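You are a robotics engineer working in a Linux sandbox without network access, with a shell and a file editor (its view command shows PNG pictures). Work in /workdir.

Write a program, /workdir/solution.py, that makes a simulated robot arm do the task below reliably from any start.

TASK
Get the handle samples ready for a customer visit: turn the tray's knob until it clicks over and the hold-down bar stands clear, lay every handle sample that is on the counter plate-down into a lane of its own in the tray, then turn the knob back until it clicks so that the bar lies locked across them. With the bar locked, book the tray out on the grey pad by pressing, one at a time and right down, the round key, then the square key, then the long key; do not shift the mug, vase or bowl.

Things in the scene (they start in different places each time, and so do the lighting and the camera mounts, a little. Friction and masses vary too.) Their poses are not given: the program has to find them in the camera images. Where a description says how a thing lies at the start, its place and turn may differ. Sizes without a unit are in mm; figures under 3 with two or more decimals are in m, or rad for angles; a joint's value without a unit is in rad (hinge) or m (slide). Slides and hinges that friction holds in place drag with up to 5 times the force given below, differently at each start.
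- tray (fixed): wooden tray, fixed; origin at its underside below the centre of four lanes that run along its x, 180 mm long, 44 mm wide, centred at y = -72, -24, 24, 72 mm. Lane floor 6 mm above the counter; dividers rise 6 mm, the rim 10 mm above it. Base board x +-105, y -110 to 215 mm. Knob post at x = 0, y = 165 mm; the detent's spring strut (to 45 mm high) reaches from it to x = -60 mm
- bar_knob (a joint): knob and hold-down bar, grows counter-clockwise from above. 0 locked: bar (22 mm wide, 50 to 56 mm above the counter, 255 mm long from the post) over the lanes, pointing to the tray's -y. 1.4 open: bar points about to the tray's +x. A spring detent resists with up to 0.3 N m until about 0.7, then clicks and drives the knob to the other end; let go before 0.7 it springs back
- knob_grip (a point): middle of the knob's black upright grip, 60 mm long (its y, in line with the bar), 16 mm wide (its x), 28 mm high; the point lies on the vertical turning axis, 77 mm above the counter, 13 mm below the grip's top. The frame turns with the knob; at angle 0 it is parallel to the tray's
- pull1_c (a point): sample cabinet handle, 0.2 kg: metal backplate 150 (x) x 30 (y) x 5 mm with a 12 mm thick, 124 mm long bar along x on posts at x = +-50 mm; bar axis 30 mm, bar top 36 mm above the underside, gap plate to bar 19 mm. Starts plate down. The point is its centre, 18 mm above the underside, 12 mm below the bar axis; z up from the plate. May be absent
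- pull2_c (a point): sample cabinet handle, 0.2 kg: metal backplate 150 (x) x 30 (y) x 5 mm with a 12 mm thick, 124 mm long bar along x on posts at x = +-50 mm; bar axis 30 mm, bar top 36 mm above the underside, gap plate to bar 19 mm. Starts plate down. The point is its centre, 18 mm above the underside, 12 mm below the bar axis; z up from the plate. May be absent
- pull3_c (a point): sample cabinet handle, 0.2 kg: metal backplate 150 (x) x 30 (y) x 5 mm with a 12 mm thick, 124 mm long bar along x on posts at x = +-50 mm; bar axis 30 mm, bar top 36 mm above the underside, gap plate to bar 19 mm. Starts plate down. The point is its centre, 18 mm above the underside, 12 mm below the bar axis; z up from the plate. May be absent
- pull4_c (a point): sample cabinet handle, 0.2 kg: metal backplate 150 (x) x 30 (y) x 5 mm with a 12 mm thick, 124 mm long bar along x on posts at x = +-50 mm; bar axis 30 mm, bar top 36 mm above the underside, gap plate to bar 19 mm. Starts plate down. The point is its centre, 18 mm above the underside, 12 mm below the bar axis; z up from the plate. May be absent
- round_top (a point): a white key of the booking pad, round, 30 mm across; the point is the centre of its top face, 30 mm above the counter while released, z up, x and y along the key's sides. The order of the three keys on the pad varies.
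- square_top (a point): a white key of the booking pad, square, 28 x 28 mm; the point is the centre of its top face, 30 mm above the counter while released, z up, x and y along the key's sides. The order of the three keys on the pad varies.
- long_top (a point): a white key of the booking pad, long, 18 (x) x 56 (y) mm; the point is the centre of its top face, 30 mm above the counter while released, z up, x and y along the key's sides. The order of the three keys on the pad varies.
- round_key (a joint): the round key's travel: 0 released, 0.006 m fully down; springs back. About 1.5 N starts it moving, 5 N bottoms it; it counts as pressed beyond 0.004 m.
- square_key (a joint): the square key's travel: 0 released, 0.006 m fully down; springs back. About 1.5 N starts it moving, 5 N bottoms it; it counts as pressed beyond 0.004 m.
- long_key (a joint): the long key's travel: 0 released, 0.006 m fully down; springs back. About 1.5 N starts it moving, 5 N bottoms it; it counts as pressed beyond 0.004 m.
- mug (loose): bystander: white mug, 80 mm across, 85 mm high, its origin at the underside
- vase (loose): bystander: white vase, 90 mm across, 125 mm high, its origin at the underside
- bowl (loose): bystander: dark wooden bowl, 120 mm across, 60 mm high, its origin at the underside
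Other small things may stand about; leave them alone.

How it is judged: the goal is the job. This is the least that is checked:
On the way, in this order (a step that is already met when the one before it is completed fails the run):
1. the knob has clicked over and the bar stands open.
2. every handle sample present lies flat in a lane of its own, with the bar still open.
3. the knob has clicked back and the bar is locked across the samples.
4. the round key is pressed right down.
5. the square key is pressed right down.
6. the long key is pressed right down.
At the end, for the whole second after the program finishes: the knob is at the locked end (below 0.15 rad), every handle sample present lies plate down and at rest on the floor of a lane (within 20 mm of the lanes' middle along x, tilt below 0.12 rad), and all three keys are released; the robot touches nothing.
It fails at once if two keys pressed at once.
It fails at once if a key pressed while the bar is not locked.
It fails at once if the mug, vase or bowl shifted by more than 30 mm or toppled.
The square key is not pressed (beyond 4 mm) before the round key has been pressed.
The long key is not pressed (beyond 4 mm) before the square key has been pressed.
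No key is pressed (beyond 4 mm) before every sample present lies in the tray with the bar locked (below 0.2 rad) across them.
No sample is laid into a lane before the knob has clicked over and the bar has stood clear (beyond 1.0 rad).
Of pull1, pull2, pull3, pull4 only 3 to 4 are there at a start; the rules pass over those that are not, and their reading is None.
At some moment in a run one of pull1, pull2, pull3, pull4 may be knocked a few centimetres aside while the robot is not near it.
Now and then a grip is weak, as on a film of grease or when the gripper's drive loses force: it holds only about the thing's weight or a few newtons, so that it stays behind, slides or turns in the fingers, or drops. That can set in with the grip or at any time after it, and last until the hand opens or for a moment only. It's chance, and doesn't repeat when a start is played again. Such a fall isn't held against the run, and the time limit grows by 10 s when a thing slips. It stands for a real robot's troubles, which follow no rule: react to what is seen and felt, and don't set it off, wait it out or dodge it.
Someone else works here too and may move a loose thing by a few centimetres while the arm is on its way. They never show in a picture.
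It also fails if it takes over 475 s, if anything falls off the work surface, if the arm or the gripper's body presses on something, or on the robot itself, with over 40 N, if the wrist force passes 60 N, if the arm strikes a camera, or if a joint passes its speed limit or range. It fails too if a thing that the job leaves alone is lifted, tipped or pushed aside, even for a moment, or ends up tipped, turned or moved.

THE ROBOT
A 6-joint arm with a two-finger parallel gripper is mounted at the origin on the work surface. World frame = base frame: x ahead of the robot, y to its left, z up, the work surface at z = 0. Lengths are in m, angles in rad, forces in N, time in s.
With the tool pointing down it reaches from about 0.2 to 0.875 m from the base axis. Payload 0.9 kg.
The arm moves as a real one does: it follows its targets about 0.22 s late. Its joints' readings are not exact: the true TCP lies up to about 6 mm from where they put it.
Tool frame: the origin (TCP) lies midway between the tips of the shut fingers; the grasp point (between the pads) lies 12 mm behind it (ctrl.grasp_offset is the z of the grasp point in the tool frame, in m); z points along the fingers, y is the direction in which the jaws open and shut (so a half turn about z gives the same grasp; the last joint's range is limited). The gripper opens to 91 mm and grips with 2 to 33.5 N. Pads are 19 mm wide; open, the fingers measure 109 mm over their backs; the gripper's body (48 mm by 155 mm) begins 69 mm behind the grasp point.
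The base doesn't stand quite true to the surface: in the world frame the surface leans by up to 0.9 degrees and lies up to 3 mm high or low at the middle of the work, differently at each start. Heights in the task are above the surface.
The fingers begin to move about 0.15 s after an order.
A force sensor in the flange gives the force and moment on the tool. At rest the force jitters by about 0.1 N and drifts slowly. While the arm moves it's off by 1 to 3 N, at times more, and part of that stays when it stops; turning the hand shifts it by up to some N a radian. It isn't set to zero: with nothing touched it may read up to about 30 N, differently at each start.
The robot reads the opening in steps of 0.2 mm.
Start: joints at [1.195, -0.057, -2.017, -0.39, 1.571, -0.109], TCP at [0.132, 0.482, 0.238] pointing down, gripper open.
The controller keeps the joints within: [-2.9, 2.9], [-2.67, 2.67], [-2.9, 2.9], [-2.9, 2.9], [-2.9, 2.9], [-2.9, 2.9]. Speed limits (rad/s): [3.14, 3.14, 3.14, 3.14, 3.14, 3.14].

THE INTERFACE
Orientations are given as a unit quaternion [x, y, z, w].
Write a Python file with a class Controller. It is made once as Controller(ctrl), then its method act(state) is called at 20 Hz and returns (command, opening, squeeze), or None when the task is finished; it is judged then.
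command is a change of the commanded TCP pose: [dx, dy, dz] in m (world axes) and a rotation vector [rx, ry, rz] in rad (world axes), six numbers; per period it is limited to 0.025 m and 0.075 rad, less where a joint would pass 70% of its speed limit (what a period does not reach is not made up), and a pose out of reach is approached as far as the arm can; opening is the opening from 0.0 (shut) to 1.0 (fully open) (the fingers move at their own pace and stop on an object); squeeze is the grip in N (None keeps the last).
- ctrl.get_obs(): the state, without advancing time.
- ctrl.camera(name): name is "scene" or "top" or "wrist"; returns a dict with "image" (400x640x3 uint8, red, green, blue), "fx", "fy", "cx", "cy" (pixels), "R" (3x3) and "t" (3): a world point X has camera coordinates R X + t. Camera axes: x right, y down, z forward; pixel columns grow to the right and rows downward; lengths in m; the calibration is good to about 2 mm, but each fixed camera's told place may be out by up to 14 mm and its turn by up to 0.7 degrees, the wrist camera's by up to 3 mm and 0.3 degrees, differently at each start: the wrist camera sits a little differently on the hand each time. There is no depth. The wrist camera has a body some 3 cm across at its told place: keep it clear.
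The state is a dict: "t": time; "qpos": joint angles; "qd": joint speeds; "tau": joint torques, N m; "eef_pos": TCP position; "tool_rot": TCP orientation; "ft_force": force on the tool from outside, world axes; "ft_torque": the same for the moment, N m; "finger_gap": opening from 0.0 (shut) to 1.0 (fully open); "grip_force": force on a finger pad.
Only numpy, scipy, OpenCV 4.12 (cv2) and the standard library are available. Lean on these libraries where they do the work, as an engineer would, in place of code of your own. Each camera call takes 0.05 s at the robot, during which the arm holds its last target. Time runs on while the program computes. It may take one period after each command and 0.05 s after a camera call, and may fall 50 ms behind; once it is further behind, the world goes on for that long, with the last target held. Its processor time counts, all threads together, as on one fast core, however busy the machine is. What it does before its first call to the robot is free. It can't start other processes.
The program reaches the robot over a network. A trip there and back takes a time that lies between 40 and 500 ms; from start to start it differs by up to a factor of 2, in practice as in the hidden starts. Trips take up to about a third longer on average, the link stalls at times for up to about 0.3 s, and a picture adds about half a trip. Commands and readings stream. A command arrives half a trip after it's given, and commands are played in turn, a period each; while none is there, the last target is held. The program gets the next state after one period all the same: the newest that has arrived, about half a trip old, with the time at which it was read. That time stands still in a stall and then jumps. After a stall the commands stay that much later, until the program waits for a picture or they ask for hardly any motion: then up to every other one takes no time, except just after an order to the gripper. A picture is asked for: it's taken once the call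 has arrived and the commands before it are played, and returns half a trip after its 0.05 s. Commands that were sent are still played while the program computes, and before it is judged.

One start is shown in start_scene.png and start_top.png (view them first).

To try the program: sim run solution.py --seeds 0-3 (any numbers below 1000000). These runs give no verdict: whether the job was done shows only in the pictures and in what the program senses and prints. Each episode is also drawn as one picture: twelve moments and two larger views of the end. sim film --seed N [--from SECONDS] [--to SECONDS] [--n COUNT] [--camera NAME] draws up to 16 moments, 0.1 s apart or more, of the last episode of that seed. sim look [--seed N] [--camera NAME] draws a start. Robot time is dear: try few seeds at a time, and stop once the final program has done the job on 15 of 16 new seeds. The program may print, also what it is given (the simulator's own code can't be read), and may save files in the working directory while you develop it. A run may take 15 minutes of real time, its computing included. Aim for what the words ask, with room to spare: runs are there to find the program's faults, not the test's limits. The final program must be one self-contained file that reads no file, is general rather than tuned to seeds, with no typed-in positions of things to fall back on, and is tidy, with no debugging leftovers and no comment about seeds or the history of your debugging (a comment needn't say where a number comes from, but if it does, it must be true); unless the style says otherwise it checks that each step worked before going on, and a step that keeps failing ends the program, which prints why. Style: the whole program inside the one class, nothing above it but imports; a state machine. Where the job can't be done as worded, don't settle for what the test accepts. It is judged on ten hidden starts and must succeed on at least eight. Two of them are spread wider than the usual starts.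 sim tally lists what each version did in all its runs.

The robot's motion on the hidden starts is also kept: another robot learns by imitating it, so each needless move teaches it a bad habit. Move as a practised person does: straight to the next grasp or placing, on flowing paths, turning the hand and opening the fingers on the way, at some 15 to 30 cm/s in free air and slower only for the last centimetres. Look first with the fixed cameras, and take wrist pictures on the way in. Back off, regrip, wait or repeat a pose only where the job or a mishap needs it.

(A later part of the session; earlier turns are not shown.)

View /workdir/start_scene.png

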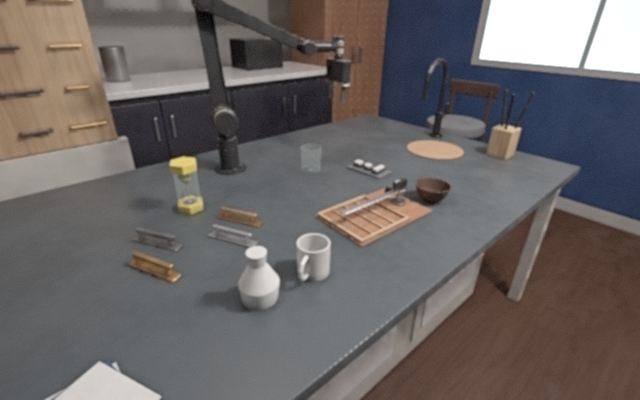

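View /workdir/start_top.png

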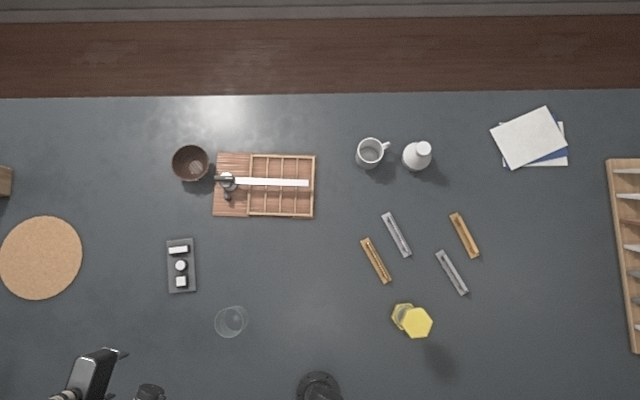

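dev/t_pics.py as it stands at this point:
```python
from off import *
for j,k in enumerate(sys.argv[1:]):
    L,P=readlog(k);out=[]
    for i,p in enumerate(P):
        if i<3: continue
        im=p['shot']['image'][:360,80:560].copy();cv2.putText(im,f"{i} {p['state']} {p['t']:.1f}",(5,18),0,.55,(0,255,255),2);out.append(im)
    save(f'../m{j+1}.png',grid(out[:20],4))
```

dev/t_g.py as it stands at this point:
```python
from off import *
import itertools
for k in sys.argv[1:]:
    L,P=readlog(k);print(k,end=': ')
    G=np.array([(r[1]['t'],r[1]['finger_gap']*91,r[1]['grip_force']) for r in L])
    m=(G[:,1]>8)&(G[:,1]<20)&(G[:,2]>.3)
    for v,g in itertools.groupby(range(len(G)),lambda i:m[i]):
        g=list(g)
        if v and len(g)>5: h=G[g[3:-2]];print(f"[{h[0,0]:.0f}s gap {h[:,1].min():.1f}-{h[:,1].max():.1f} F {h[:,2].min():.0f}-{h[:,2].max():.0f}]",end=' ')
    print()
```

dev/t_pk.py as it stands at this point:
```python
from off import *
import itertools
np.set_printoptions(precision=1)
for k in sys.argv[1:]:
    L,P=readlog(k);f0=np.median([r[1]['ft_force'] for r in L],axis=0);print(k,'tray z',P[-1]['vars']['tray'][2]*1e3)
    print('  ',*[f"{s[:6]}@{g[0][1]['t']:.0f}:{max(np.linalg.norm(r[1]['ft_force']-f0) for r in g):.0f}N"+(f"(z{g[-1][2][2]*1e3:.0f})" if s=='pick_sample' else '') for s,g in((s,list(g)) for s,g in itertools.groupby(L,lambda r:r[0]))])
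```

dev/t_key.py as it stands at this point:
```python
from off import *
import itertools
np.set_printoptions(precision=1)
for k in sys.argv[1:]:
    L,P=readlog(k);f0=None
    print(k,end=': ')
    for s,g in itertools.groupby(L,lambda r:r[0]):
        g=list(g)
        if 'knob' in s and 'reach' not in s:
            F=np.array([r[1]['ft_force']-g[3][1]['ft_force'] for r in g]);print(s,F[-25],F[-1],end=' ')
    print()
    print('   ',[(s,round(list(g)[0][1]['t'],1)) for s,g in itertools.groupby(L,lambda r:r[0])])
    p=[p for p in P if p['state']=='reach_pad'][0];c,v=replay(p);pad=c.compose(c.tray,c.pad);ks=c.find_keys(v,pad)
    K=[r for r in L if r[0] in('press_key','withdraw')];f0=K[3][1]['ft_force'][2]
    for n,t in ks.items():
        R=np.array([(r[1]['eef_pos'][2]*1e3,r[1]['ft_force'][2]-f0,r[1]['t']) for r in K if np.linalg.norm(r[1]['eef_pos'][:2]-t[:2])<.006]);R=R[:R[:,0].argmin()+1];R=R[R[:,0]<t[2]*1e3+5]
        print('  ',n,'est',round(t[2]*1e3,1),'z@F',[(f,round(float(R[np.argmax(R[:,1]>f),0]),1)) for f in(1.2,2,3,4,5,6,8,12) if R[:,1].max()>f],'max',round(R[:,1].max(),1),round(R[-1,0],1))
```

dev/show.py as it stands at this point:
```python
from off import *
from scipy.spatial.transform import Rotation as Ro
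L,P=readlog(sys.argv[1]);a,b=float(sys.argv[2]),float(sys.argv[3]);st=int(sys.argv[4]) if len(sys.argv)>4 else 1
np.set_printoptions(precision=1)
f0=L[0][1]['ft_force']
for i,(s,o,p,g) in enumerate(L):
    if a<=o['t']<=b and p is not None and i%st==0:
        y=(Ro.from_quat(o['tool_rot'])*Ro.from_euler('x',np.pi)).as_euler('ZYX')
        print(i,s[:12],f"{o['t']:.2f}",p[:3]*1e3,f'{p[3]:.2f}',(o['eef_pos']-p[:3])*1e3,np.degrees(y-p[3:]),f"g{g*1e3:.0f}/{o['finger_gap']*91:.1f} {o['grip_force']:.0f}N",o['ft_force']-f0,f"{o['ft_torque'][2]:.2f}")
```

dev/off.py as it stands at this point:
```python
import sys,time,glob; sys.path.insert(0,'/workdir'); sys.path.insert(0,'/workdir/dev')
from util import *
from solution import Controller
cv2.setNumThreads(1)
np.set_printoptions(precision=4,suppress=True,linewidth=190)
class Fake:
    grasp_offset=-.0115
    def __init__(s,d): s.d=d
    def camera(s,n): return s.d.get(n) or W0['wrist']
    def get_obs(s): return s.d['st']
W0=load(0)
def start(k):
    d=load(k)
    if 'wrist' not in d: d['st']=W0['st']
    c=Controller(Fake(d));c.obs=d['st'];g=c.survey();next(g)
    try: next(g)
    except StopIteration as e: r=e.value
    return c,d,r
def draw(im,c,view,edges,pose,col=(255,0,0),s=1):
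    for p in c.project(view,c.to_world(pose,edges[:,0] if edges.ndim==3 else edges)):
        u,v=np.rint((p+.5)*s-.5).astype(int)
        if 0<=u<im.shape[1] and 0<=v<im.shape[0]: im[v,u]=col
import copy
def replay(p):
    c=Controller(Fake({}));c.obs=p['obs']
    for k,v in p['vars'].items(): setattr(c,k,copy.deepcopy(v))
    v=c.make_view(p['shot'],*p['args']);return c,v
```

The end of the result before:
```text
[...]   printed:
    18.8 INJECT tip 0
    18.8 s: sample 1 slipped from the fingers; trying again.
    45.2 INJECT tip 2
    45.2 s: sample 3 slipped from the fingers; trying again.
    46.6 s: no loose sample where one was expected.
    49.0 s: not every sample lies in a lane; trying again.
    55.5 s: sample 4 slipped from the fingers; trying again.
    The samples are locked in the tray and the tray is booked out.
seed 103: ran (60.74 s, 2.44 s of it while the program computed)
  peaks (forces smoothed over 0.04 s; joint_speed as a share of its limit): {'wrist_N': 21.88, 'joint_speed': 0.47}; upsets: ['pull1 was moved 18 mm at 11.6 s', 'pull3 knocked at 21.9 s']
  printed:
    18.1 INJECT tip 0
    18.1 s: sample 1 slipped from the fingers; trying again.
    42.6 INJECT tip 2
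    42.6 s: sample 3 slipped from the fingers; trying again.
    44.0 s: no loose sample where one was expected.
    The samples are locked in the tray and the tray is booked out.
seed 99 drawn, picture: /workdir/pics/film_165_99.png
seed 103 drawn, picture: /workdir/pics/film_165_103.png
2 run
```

```bash
cd /workdir/dev && python3 t_pics.py t99 t103; python3 t_g.py t99 t103; python3 t_pk.py t99 t103; python3 t_key.py t99 t103 | grep est; python3 show.py t99 54.6 55.7 1 | cut -c1-150
```

View /workdir/m1.png

```text
t99: [9s gap 15.8-16.0 F 30-30] [15s gap 11.8-11.8 F 13-13] [22s gap 11.8-11.8 F 13-13] [30s gap 11.5-11.5 F 13-13] [39s gap 11.8-11.8 F 13-13] [55s gap 11.5-11.5 F 13-13] [60s gap 11.5-11.5 F 13-13] [68s gap 15.8-16.0 F 30-30] 
t103: [8s gap 15.8-16.0 F 30-30] [15s gap 11.8-12.0 F 10-13] [22s gap 11.7-11.8 F 13-13] [29s gap 11.5-11.5 F 13-13] [37s gap 11.5-11.5 F 13-13] [49s gap 15.8-16.0 F 30-30] 
t99 tray z 4.830774977659424
   survey@0:1N reach_@0:3N open_k@6:18N reach_@10:19N pick_s@12:2N(z21) lay_sa@14:3N reach_@19:2N pick_s@19:2N(z20) lay_sa@22:5N reach_@25:3N pick_s@27:2N(z22) lay_sa@30:3N reach_@33:3N pick_s@36:2N(z22) lay_sa@38:4N reach_@45:1N check_@46:1N reach_@48:2N pick_s@52:2N(z25) lay_sa@55:2N reach_@56:3N pick_s@57:3N(z23) lay_sa@59:4N check_@63:3N lock_k@64:5N reach_@69:7N press_@71:16N withdr@80:10N done@80:11N
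t103 tray z 2.3161930116986924
   survey@0:3N reach_@0:4N open_k@5:6N reach_@9:8N pick_s@12:2N(z20) lay_sa@14:20N reach_@18:1N pick_s@19:2N(z20) lay_sa@21:23N reach_@24:4N pick_s@26:4N(z19) lay_sa@29:4N reach_@31:2N pick_s@34:2N(z20) lay_sa@36:4N reach_@43:1N check_@43:2N lock_k@45:5N reach_@50:6N press_@52:14N withdr@58:12N done@59:12N
   round est 31.9 z@F [(1.2, 27.7), (2, 26.6), (3, 25.5), (4, 23.7), (5, 22.3), (6, 22.2), (8, 22.2)] max 11.2 22.1
   square est 31.9 z@F [(1.2, 26.6), (2, 26.6), (3, 25.1), (4, 22.2), (5, 21.8), (6, 21.8), (8, 21.7), (12, 21.6)] max 12.8 21.6
   long est 31.9 z@F [(1.2, 26.3), (2, 26.3), (3, 23.4), (4, 21.7), (5, 21.2), (6, 21.2), (8, 21.1)] max 8.7 21.1
   round est 31.7 z@F [(1.2, 28.2), (2, 28.2), (3, 26.8), (4, 25.8), (5, 24.8), (6, 24.8), (8, 24.7)] max 10.0 24.6
   square est 31.7 z@F [(1.2, 28.8), (2, 28.8), (3, 27.2), (4, 26.1), (5, 24.7), (6, 24.4), (8, 24.3)] max 11.3 24.2
   long est 31.7 z@F [(1.2, 28.2), (2, 28.2), (3, 26.7), (4, 25.6), (5, 23.9), (6, 23.9), (8, 23.9)] max 11.2 23.8
865 lay_sample 54.62 [ 432.3 -498.1   28.9] 0.41 [ 1.  -2.5 22. ] [-0.2  0.1 -0.1] g0/42.0 0N [ 0.2  0.8 -0.4] -0.05
866 lay_sample 54.67 [ 432.3 -498.1   33.6] 0.41 [ 0.4 -2.1 12.2] [-0.2  0.1 -0.1] g0/42.0 0N [-0.9  0.  -0.1] -0.05
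867 lay_sample 54.71 [ 432.3 -498.1   40.5] 0.41 [ 0.1 -1.8  1.5] [-0.1  0.1 -0.1] g0/42.0 0N [-0.7  1.   0. ] -0.07
868 lay_sample 54.74 [ 432.6 -497.6   49.1] 0.40 [-0.3 -2.1 -9.8] [-0.1  0.1 -0.1] g0/42.0 0N [-1.1  1.5 -0.2] -0.07
869 lay_sample 54.79 [ 433.9 -495.    57.1] 0.40 [ -1.7  -4.4 -21.4] [-0.   0.  -0.1] g0/42.0 0N [-0.5  1.1  0.1] -0.07
870 lay_sample 54.84 [ 436.5 -489.8   63.9] 0.40 [ -4.3  -9.3 -31.4] [ 0.1  0.  -0. ] g0/42.0 0N [ 0.   0.7 -0.9] -0.06
871 lay_sample 54.94 [ 440.6 -481.7   69.7] 0.40 [ -8.4 -16.9 -41.3] [ 0.4 -0.  -0. ] g0/40.9 0N [-1.   1.1 -0.7] -0.08
872 lay_sample 54.99 [ 445.9 -471.1   74.1] 0.39 [-13.7 -27.4 -46.9] [ 0.7 -0.  -0. ] g0/35.9 0N [-0.6  0.8  0. ] -0.07
873 lay_sample 55.04 [ 451.8 -459.5   76.9] 0.39 [-19.5 -39.  -50.4] [ 1. -0. -0.] g0/29.4 0N [-0.6  0.4  0. ] -0.07
874 lay_sample 55.09 [ 457.7 -447.7   78.4] 0.38 [-25.4 -50.8 -52.4] [ 1.3 -0.  -0. ] g0/22.4 0N [-0.6  0.7 -0.3] -0.08
875 lay_sample 55.14 [ 463.7 -435.8   79.2] 0.38 [-31.3 -62.6 -53.5] [ 1.6 -0.  -0. ] g0/15.0 0N [-0.6  0.8 -0.1] -0.07
876 lay_sample 55.19 [ 469.7 -423.9   79.3] 0.37 [-37.3 -74.6 -53.8] [ 1.9 -0.  -0.1] g0/11.5 13N [-0.7  0.8  0.4] -0.07
877 lay_sample 55.23 [ 475.7 -412.    79.3] 0.37 [-43.3 -86.5 -53.8] [ 2.3  0.  -0.1] g0/11.5 13N [-0.7  0.5  0.6] -0.06
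878 lay_sample 55.23 [ 481.7 -400.1   79.3] 0.36 [-49.3 -98.4 -53.8] [ 2.6  0.  -0.1] g0/11.5 13N [-0.7  0.5  0.6] -0.06
879 lay_sample 55.23 [ 487.7 -388.2   79.3] 0.35 [ -55.3 -110.3  -53.8] [ 2.9  0.  -0.1] g0/11.5 13N [-0.7  0.7  0.4] -0.07
880 lay_sample 55.28 [ 493.7 -376.3   79.3] 0.35 [ -61.3 -122.2  -53.8] [ 3.2  0.  -0.1] g0/11.5 13N [-0.   0.   0.6] -0.07
881 lay_sample 55.33 [ 499.7 -364.4   79.3] 0.34 [ -67.8 -133.5  -53.7] [3.5 0.  0.1] g0/11.5 13N [-0.5 -0.1 -1.7] -0.06
882 lay_sample 55.38 [ 505.7 -352.4   79.3] 0.34 [ -74.3 -144.9  -52.3] [3.8 0.1 0.3] g0/11.7 7N [-0.3 -1.  -1.3] -0.06
883 reach_sample 55.54 [ 505.7 -352.4   81. ] 0.34 [ -73.5 -143.6  -36.8] [3.7 0.1 0.1] g42/2.9 0N [-1.4  2.  -0.2] -0.08
884 reach_sample 55.58 [ 505.7 -352.4   83.4] 0.34 [ -72.4 -142.2  -34.7] [3.6 0.1 0.1] g42/1.4 0N [-1.8 -0.3 -0.6] -0.07
885 reach_sample 55.58 [ 505.7 -352.4   88.1] 0.34 [ -72.1 -141.7  -38.2] [3.6 0.1 0.1] g42/1.1 0N [-1.2 -0.3 -0.9] -0.06
886 reach_sample 55.63 [ 505.7 -352.5   95. ] 0.34 [ -69.1 -138.2  -37.7] [ 3.5  0.  -0.1] g42/0.5 0N [-1.1 -0.3  0.3] -0.07
887 reach_sample 55.68 [ 504.9 -353.8  102. ] 0.34 [ -64.9 -131.4  -38.6] [ 3.3  0.  -0.2] g42/0.5 0N [-1.2  0.3 -0.8] -0.06
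```

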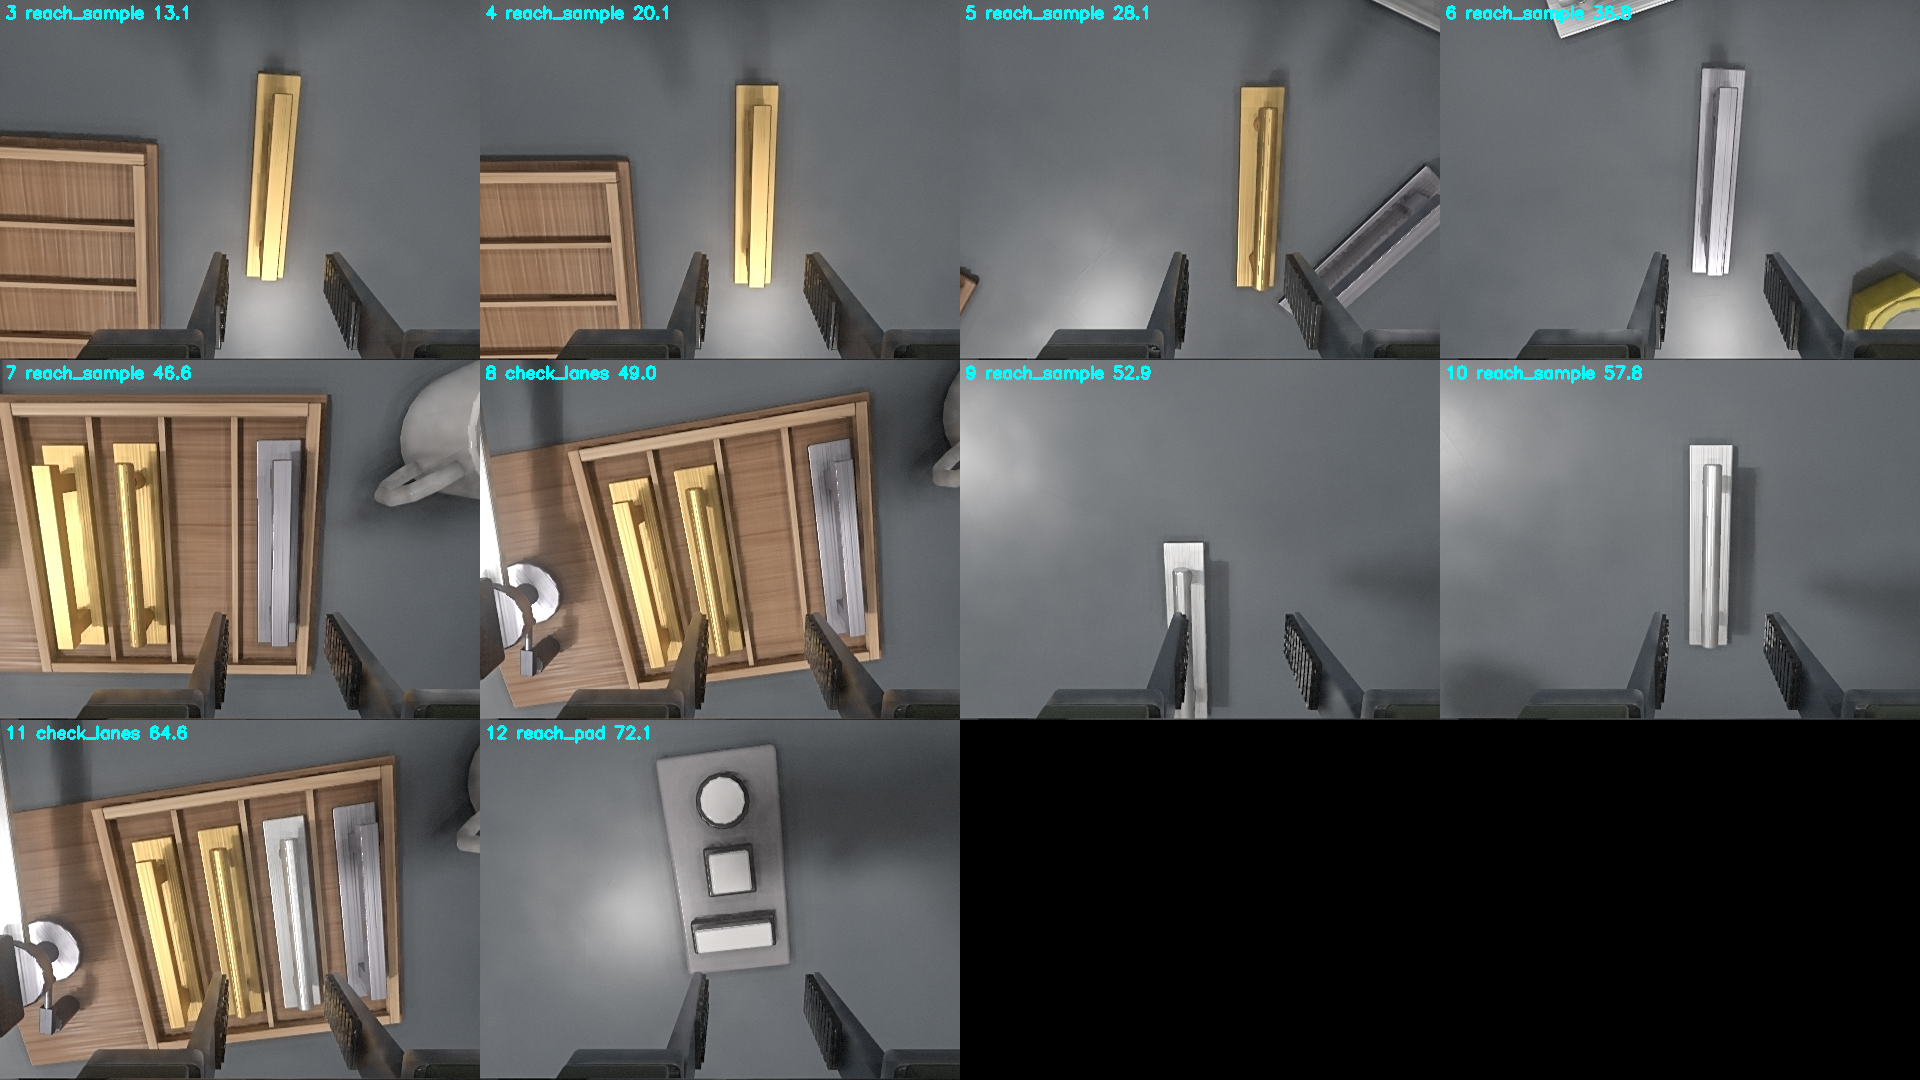

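```bash
cd /workdir/dev && cat > t_gr.py <<'P'
from off import *
import itertools
np.set_printoptions(precision=1)
for k in sys.argv[1:]:
    L,P=readlog(k);print(k)
    G=[(s,list(g)) for s,g in itertools.groupby(range(len(L)),lambda i:L[i][0])]
    for n,(s,I) in enumerate(G):
        if s!='pick_sample': continue
        e=I[-1];p=L[e][2];W=range(e,e+30)
        j=next((i for i in W if L[i][1]['grip_force']>8),None)
        o=L[j][1];tr=[q for q in P if q['i']<=e][-1]['vars']['tray']
        print(f"  t={o['t']:.1f} cmd",p[:3]*1e3,f'yaw {p[3]:.2f} closed at',(o['eef_pos']-p[:3])*1e3,'gap',[round(L[i][1]['finger_gap']*91,1) for i in range(j,j+14,2)],'F',[round(L[i][1]['grip_force']) for i in range(j,j+14)],'dz',[round((L[i][1]['eef_pos'][2]-p[2])*1e3) for i in range(j,j+14,2)])
P
python3 t_gr.py t99 d6 d3 d95 118
```

```text
t99
  t=15.2 cmd [ 490.5 -135.4   20.5] yaw -1.38 closed at [0.4 0.  0.7] gap [11.8, 11.8, 11.8, 11.8, 11.8, 11.8, 11.8] F [13, 13, 13, 13, 13, 13, 13, 13, 13, 13, 13, 13, 13, 13] dz [1, 1, 4, 12, 23, 30, 37]
  t=22.3 cmd [ 481.7 -138.1   20.5] yaw -1.38 closed at [0.5 0.3 0.7] gap [11.8, 11.8, 11.8, 11.8, 11.8, 11.8, 11.8] F [13, 13, 13, 13, 13, 13, 13, 13, 13, 13, 13, 13, 13, 13] dz [1, 1, 1, 2, 22, 35, 45]
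  t=30.2 cmd [ 471.4 -349.6   22.3] yaw -0.78 closed at [0.5 0.  0.7] gap [11.5, 11.5, 11.5, 11.5, 11.5, 11.5, 11.5] F [13, 13, 13, 13, 13, 13, 13, 13, 13, 13, 13, 13, 13, 13] dz [1, 1, 1, 6, 12, 23, 38]
  t=38.9 cmd [ 382.2 -375.3   22. ] yaw -1.51 closed at [ 0.4 -0.2  0.8] gap [11.8, 11.8, 11.8, 11.8, 11.8, 11.8, 11.8] F [13, 13, 13, 13, 13, 13, 13, 13, 13, 13, 13, 13, 13, 13] dz [1, 1, 4, 16, 30, 39, 49]
  t=55.2 cmd [ 432.3 -498.1   24.8] yaw 0.41 closed at [ 0.  -0.4  0.8] gap [11.5, 11.5, 11.5, 11.7, 1.4, 0.5, 0.5] F [13, 13, 13, 13, 13, 13, 7, 0, 0, 0, 0, 0, 0, 0] dz [1, 1, 1, 2, 24, 32, 43]
  t=60.0 cmd [ 431.2 -496.    23. ] yaw 0.40 closed at [ 0.1 -0.2  0.6] gap [11.5, 11.5, 11.5, 11.5, 11.5, 11.5, 11.5] F [13, 13, 13, 13, 13, 13, 13, 13, 13, 13, 13, 13, 13, 13] dz [1, 1, 10, 24, 43, 52, 55]
d6
  t=14.1 cmd [ 597.  -251.3   24.9] yaw -0.56 closed at [0.5 0.3 0.6] gap [11.5, 11.5, 11.5, 11.5, 11.5, 11.5, 11.5] F [13, 13, 13, 13, 13, 13, 13, 13, 13, 13, 13, 13, 13, 13] dz [1, 1, 2, 3, 14, 41, 41]
  t=24.7 cmd [ 388.8 -212.6   27.1] yaw 0.04 closed at [ 0.1 -0.2  0.5] gap [11.8, 11.8, 11.8, 11.8, 11.8, 11.8, 11.8] F [13, 13, 13, 13, 13, 13, 13, 13, 13, 13, 13, 13, 13, 13] dz [1, 1, 3, 10, 25, 37, 45]
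  t=33.1 cmd [ 568.1 -346.3   23.2] yaw 0.77 closed at [-0.4 -1.2  0.9] gap [11.5, 11.5, 11.5, 11.5, 4.8, 0.5, 0.5] F [13, 13, 13, 12, 12, 12, 12, 12, 0, 0, 0, 0, 0, 0] dz [1, 1, 1, 7, 18, 40, 50]
  t=37.7 cmd [ 565.8 -343.6   24. ] yaw 0.77 closed at [-0.  -0.4  0.7] gap [11.5, 11.5, 11.5, 11.5, 11.5, 11.5, 11.5] F [13, 13, 13, 13, 13, 13, 13, 13, 13, 13, 13, 13, 13, 13] dz [1, 1, 2, 9, 15, 40, 49]
d3
  t=14.4 cmd [ 648.7 -249.    19.6] yaw -0.80 closed at [ 0.2 -0.1  0.7] gap [11.5, 11.5, 11.5, 11.5, 11.5, 11.5, 11.5] F [13, 13, 13, 13, 13, 13, 13, 13, 13, 13, 13, 13, 13, 13] dz [1, 1, 1, 9, 24, 37, 38]
  t=20.1 cmd [ 548.1 -127.2   32.3] yaw -0.33 closed at [ 0.3 -0.3  1.2] gap [11.5, 11.5, 11.5, 11.5, 10.5, 1.4, 0.5] F [13, 13, 13, 13, 13, 13, 13, 13, 13, 0, 0, 0, 0, 0] dz [1, 1, 1, 3, 12, 25, 37]
  t=24.7 cmd [ 546.2 -126.9   30.3] yaw -0.33 closed at [ 0.3 -0.1  1.1] gap [11.5, 11.5, 11.5, 11.5, 11.5, 11.5, 11.5] F [13, 13, 13, 13, 13, 13, 13, 13, 13, 13, 13, 13, 13, 13] dz [1, 1, 1, 6, 20, 31, 38]
  t=31.3 cmd [ 413.6 -352.6   16.1] yaw 1.05 closed at [ 0.2 -0.2  0.7] gap [12.0, 12.0, 12.0, 12.0, 12.0, 12.0, 12.0] F [13, 13, 13, 13, 13, 13, 13, 13, 13, 13, 13, 13, 13, 13] dz [1, 1, 1, 9, 21, 42, 51]
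  t=38.5 cmd [ 564.1 -431.4   17.2] yaw 0.32 closed at [ 0.2 -0.2  0.8] gap [11.5, 11.5, 11.5, 11.5, 11.5, 11.5, 11.5] F [13, 13, 13, 13, 13, 13, 13, 13, 13, 13, 13, 13, 13, 13] dz [1, 1, 8, 22, 37, 43, 49]
  t=44.3 cmd [ 495.9 -192.9   17.8] yaw 0.11 closed at [0.8 0.3 0.9] gap [11.5, 11.5, 11.5, 11.5, 11.5, 11.5, 11.5] F [13, 13, 13, 13, 13, 13, 13, 13, 13, 13, 13, 13, 13, 13] dz [1, 1, 6, 14, 30, 44, 51]
d95
  t=15.0 cmd [ 489.8 -212.4   23.4] yaw 1.35 closed at [ 0.3 -0.   0.7] gap [11.8, 11.8, 11.8, 11.8, 11.8, 11.8, 11.8] F [13, 13, 13, 13, 13, 13, 13, 13, 13, 13, 13, 13, 13, 13] dz [1, 1, 6, 18, 30, 41, 48]
  t=20.8 cmd [573.   22.8  21.3] yaw 0.41 closed at [0.4 2.1 1.3] gap [11.7, 11.7, 11.7, 11.7, 11.7, 11.7, 11.7] F [13, 13, 13, 13, 13, 13, 13, 13, 13, 13, 13, 13, 13, 13] dz [1, 1, 1, 2, 7, 18, 35]
  t=27.5 cmd [ 648.5 -255.2   23.2] yaw -0.71 closed at [ 0.1 -0.5  0.9] gap [11.8, 11.8, 11.8, 11.8, 11.8, 11.8, 11.8] F [13, 13, 13, 13, 13, 13, 13, 13, 13, 13, 13, 13, 13, 13] dz [1, 1, 2, 8, 25, 37, 47]
  t=33.7 cmd [572.   14.6  21.3] yaw -0.18 closed at [ 0.4 -1.5  1.3] gap [12.5, 12.3, 12.3, 12.5, 12.3, 12.3, 12.3] F [13, 13, 13, 13, 13, 13, 13, 13, 13, 13, 13, 13, 13, 13] dz [1, 1, 1, 4, 15, 22, 36]
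  t=40.5 cmd [ 553.4 -376.3   25.4] yaw 0.08 closed at [ 0.2 -0.   0.6] gap [11.5, 11.5, 11.5, 11.7, 3.0, 0.5, 0.5] F [13, 13, 13, 13, 13, 13, 6, 5, 0, 0, 0, 0, 0, 0] dz [1, 1, 1, 2, 18, 39, 47]
  t=44.8 cmd [ 552.6 -375.    24.7] yaw 0.08 closed at [ 0.2 -0.1  0.7] gap [11.5, 11.5, 11.5, 11.5, 11.5, 11.5, 11.5] F [13, 13, 13, 13, 13, 13, 13, 13, 13, 13, 13, 13, 13, 13] dz [1, 1, 8, 18, 33, 46, 49]
  t=53.6 cmd [ 407.9 -405.5   23.2] yaw -0.69 closed at [0.6 0.2 0.6] gap [11.5, 11.5, 11.5, 11.5, 11.5, 11.5, 11.5] F [13, 13, 13, 13, 13, 13, 13, 13, 13, 13, 13, 13, 13, 13] dz [1, 1, 6, 18, 30, 39, 50]
118
  t=15.9 cmd [ 600.8 -311.2   22.7] yaw 1.21 closed at [0.6 0.6 0.8] gap [11.8, 11.8, 11.8, 11.8, 11.8, 11.8, 11.8] F [13, 13, 13, 13, 13, 13, 13, 13, 13, 13, 13, 13, 13, 13] dz [1, 1, 2, 9, 24, 40, 47]
  t=23.4 cmd [ 456.7 -295.6   21.5] yaw -0.64 closed at [ 0.2 -0.2  0.7] gap [11.5, 11.5, 11.5, 11.5, 11.5, 11.5, 11.5] F [13, 13, 13, 13, 13, 13, 13, 13, 13, 13, 13, 13, 13, 13] dz [1, 1, 2, 14, 27, 36, 46]
  t=31.5 cmd [ 505.9 -464.9   18.2] yaw 1.10 closed at [ 0.2 -0.2  0.9] gap [11.5, 11.5, 11.5, 11.5, 11.5, 11.5, 11.5] F [13, 13, 13, 13, 13, 13, 13, 13, 13, 13, 13, 13, 13, 13] dz [1, 1, 1, 8, 22, 25, 36]
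  t=39.8 cmd [ 392.1 -473.8   18.8] yaw 0.60 closed at [1.1 0.5 0.8] gap [11.8, 11.8, 11.8, 11.8, 11.8, 11.8, 11.8] F [13, 13, 13, 13, 13, 13, 13, 13, 13, 13, 13, 13, 13, 13] dz [1, 1, 2, 10, 21, 36, 52]
```

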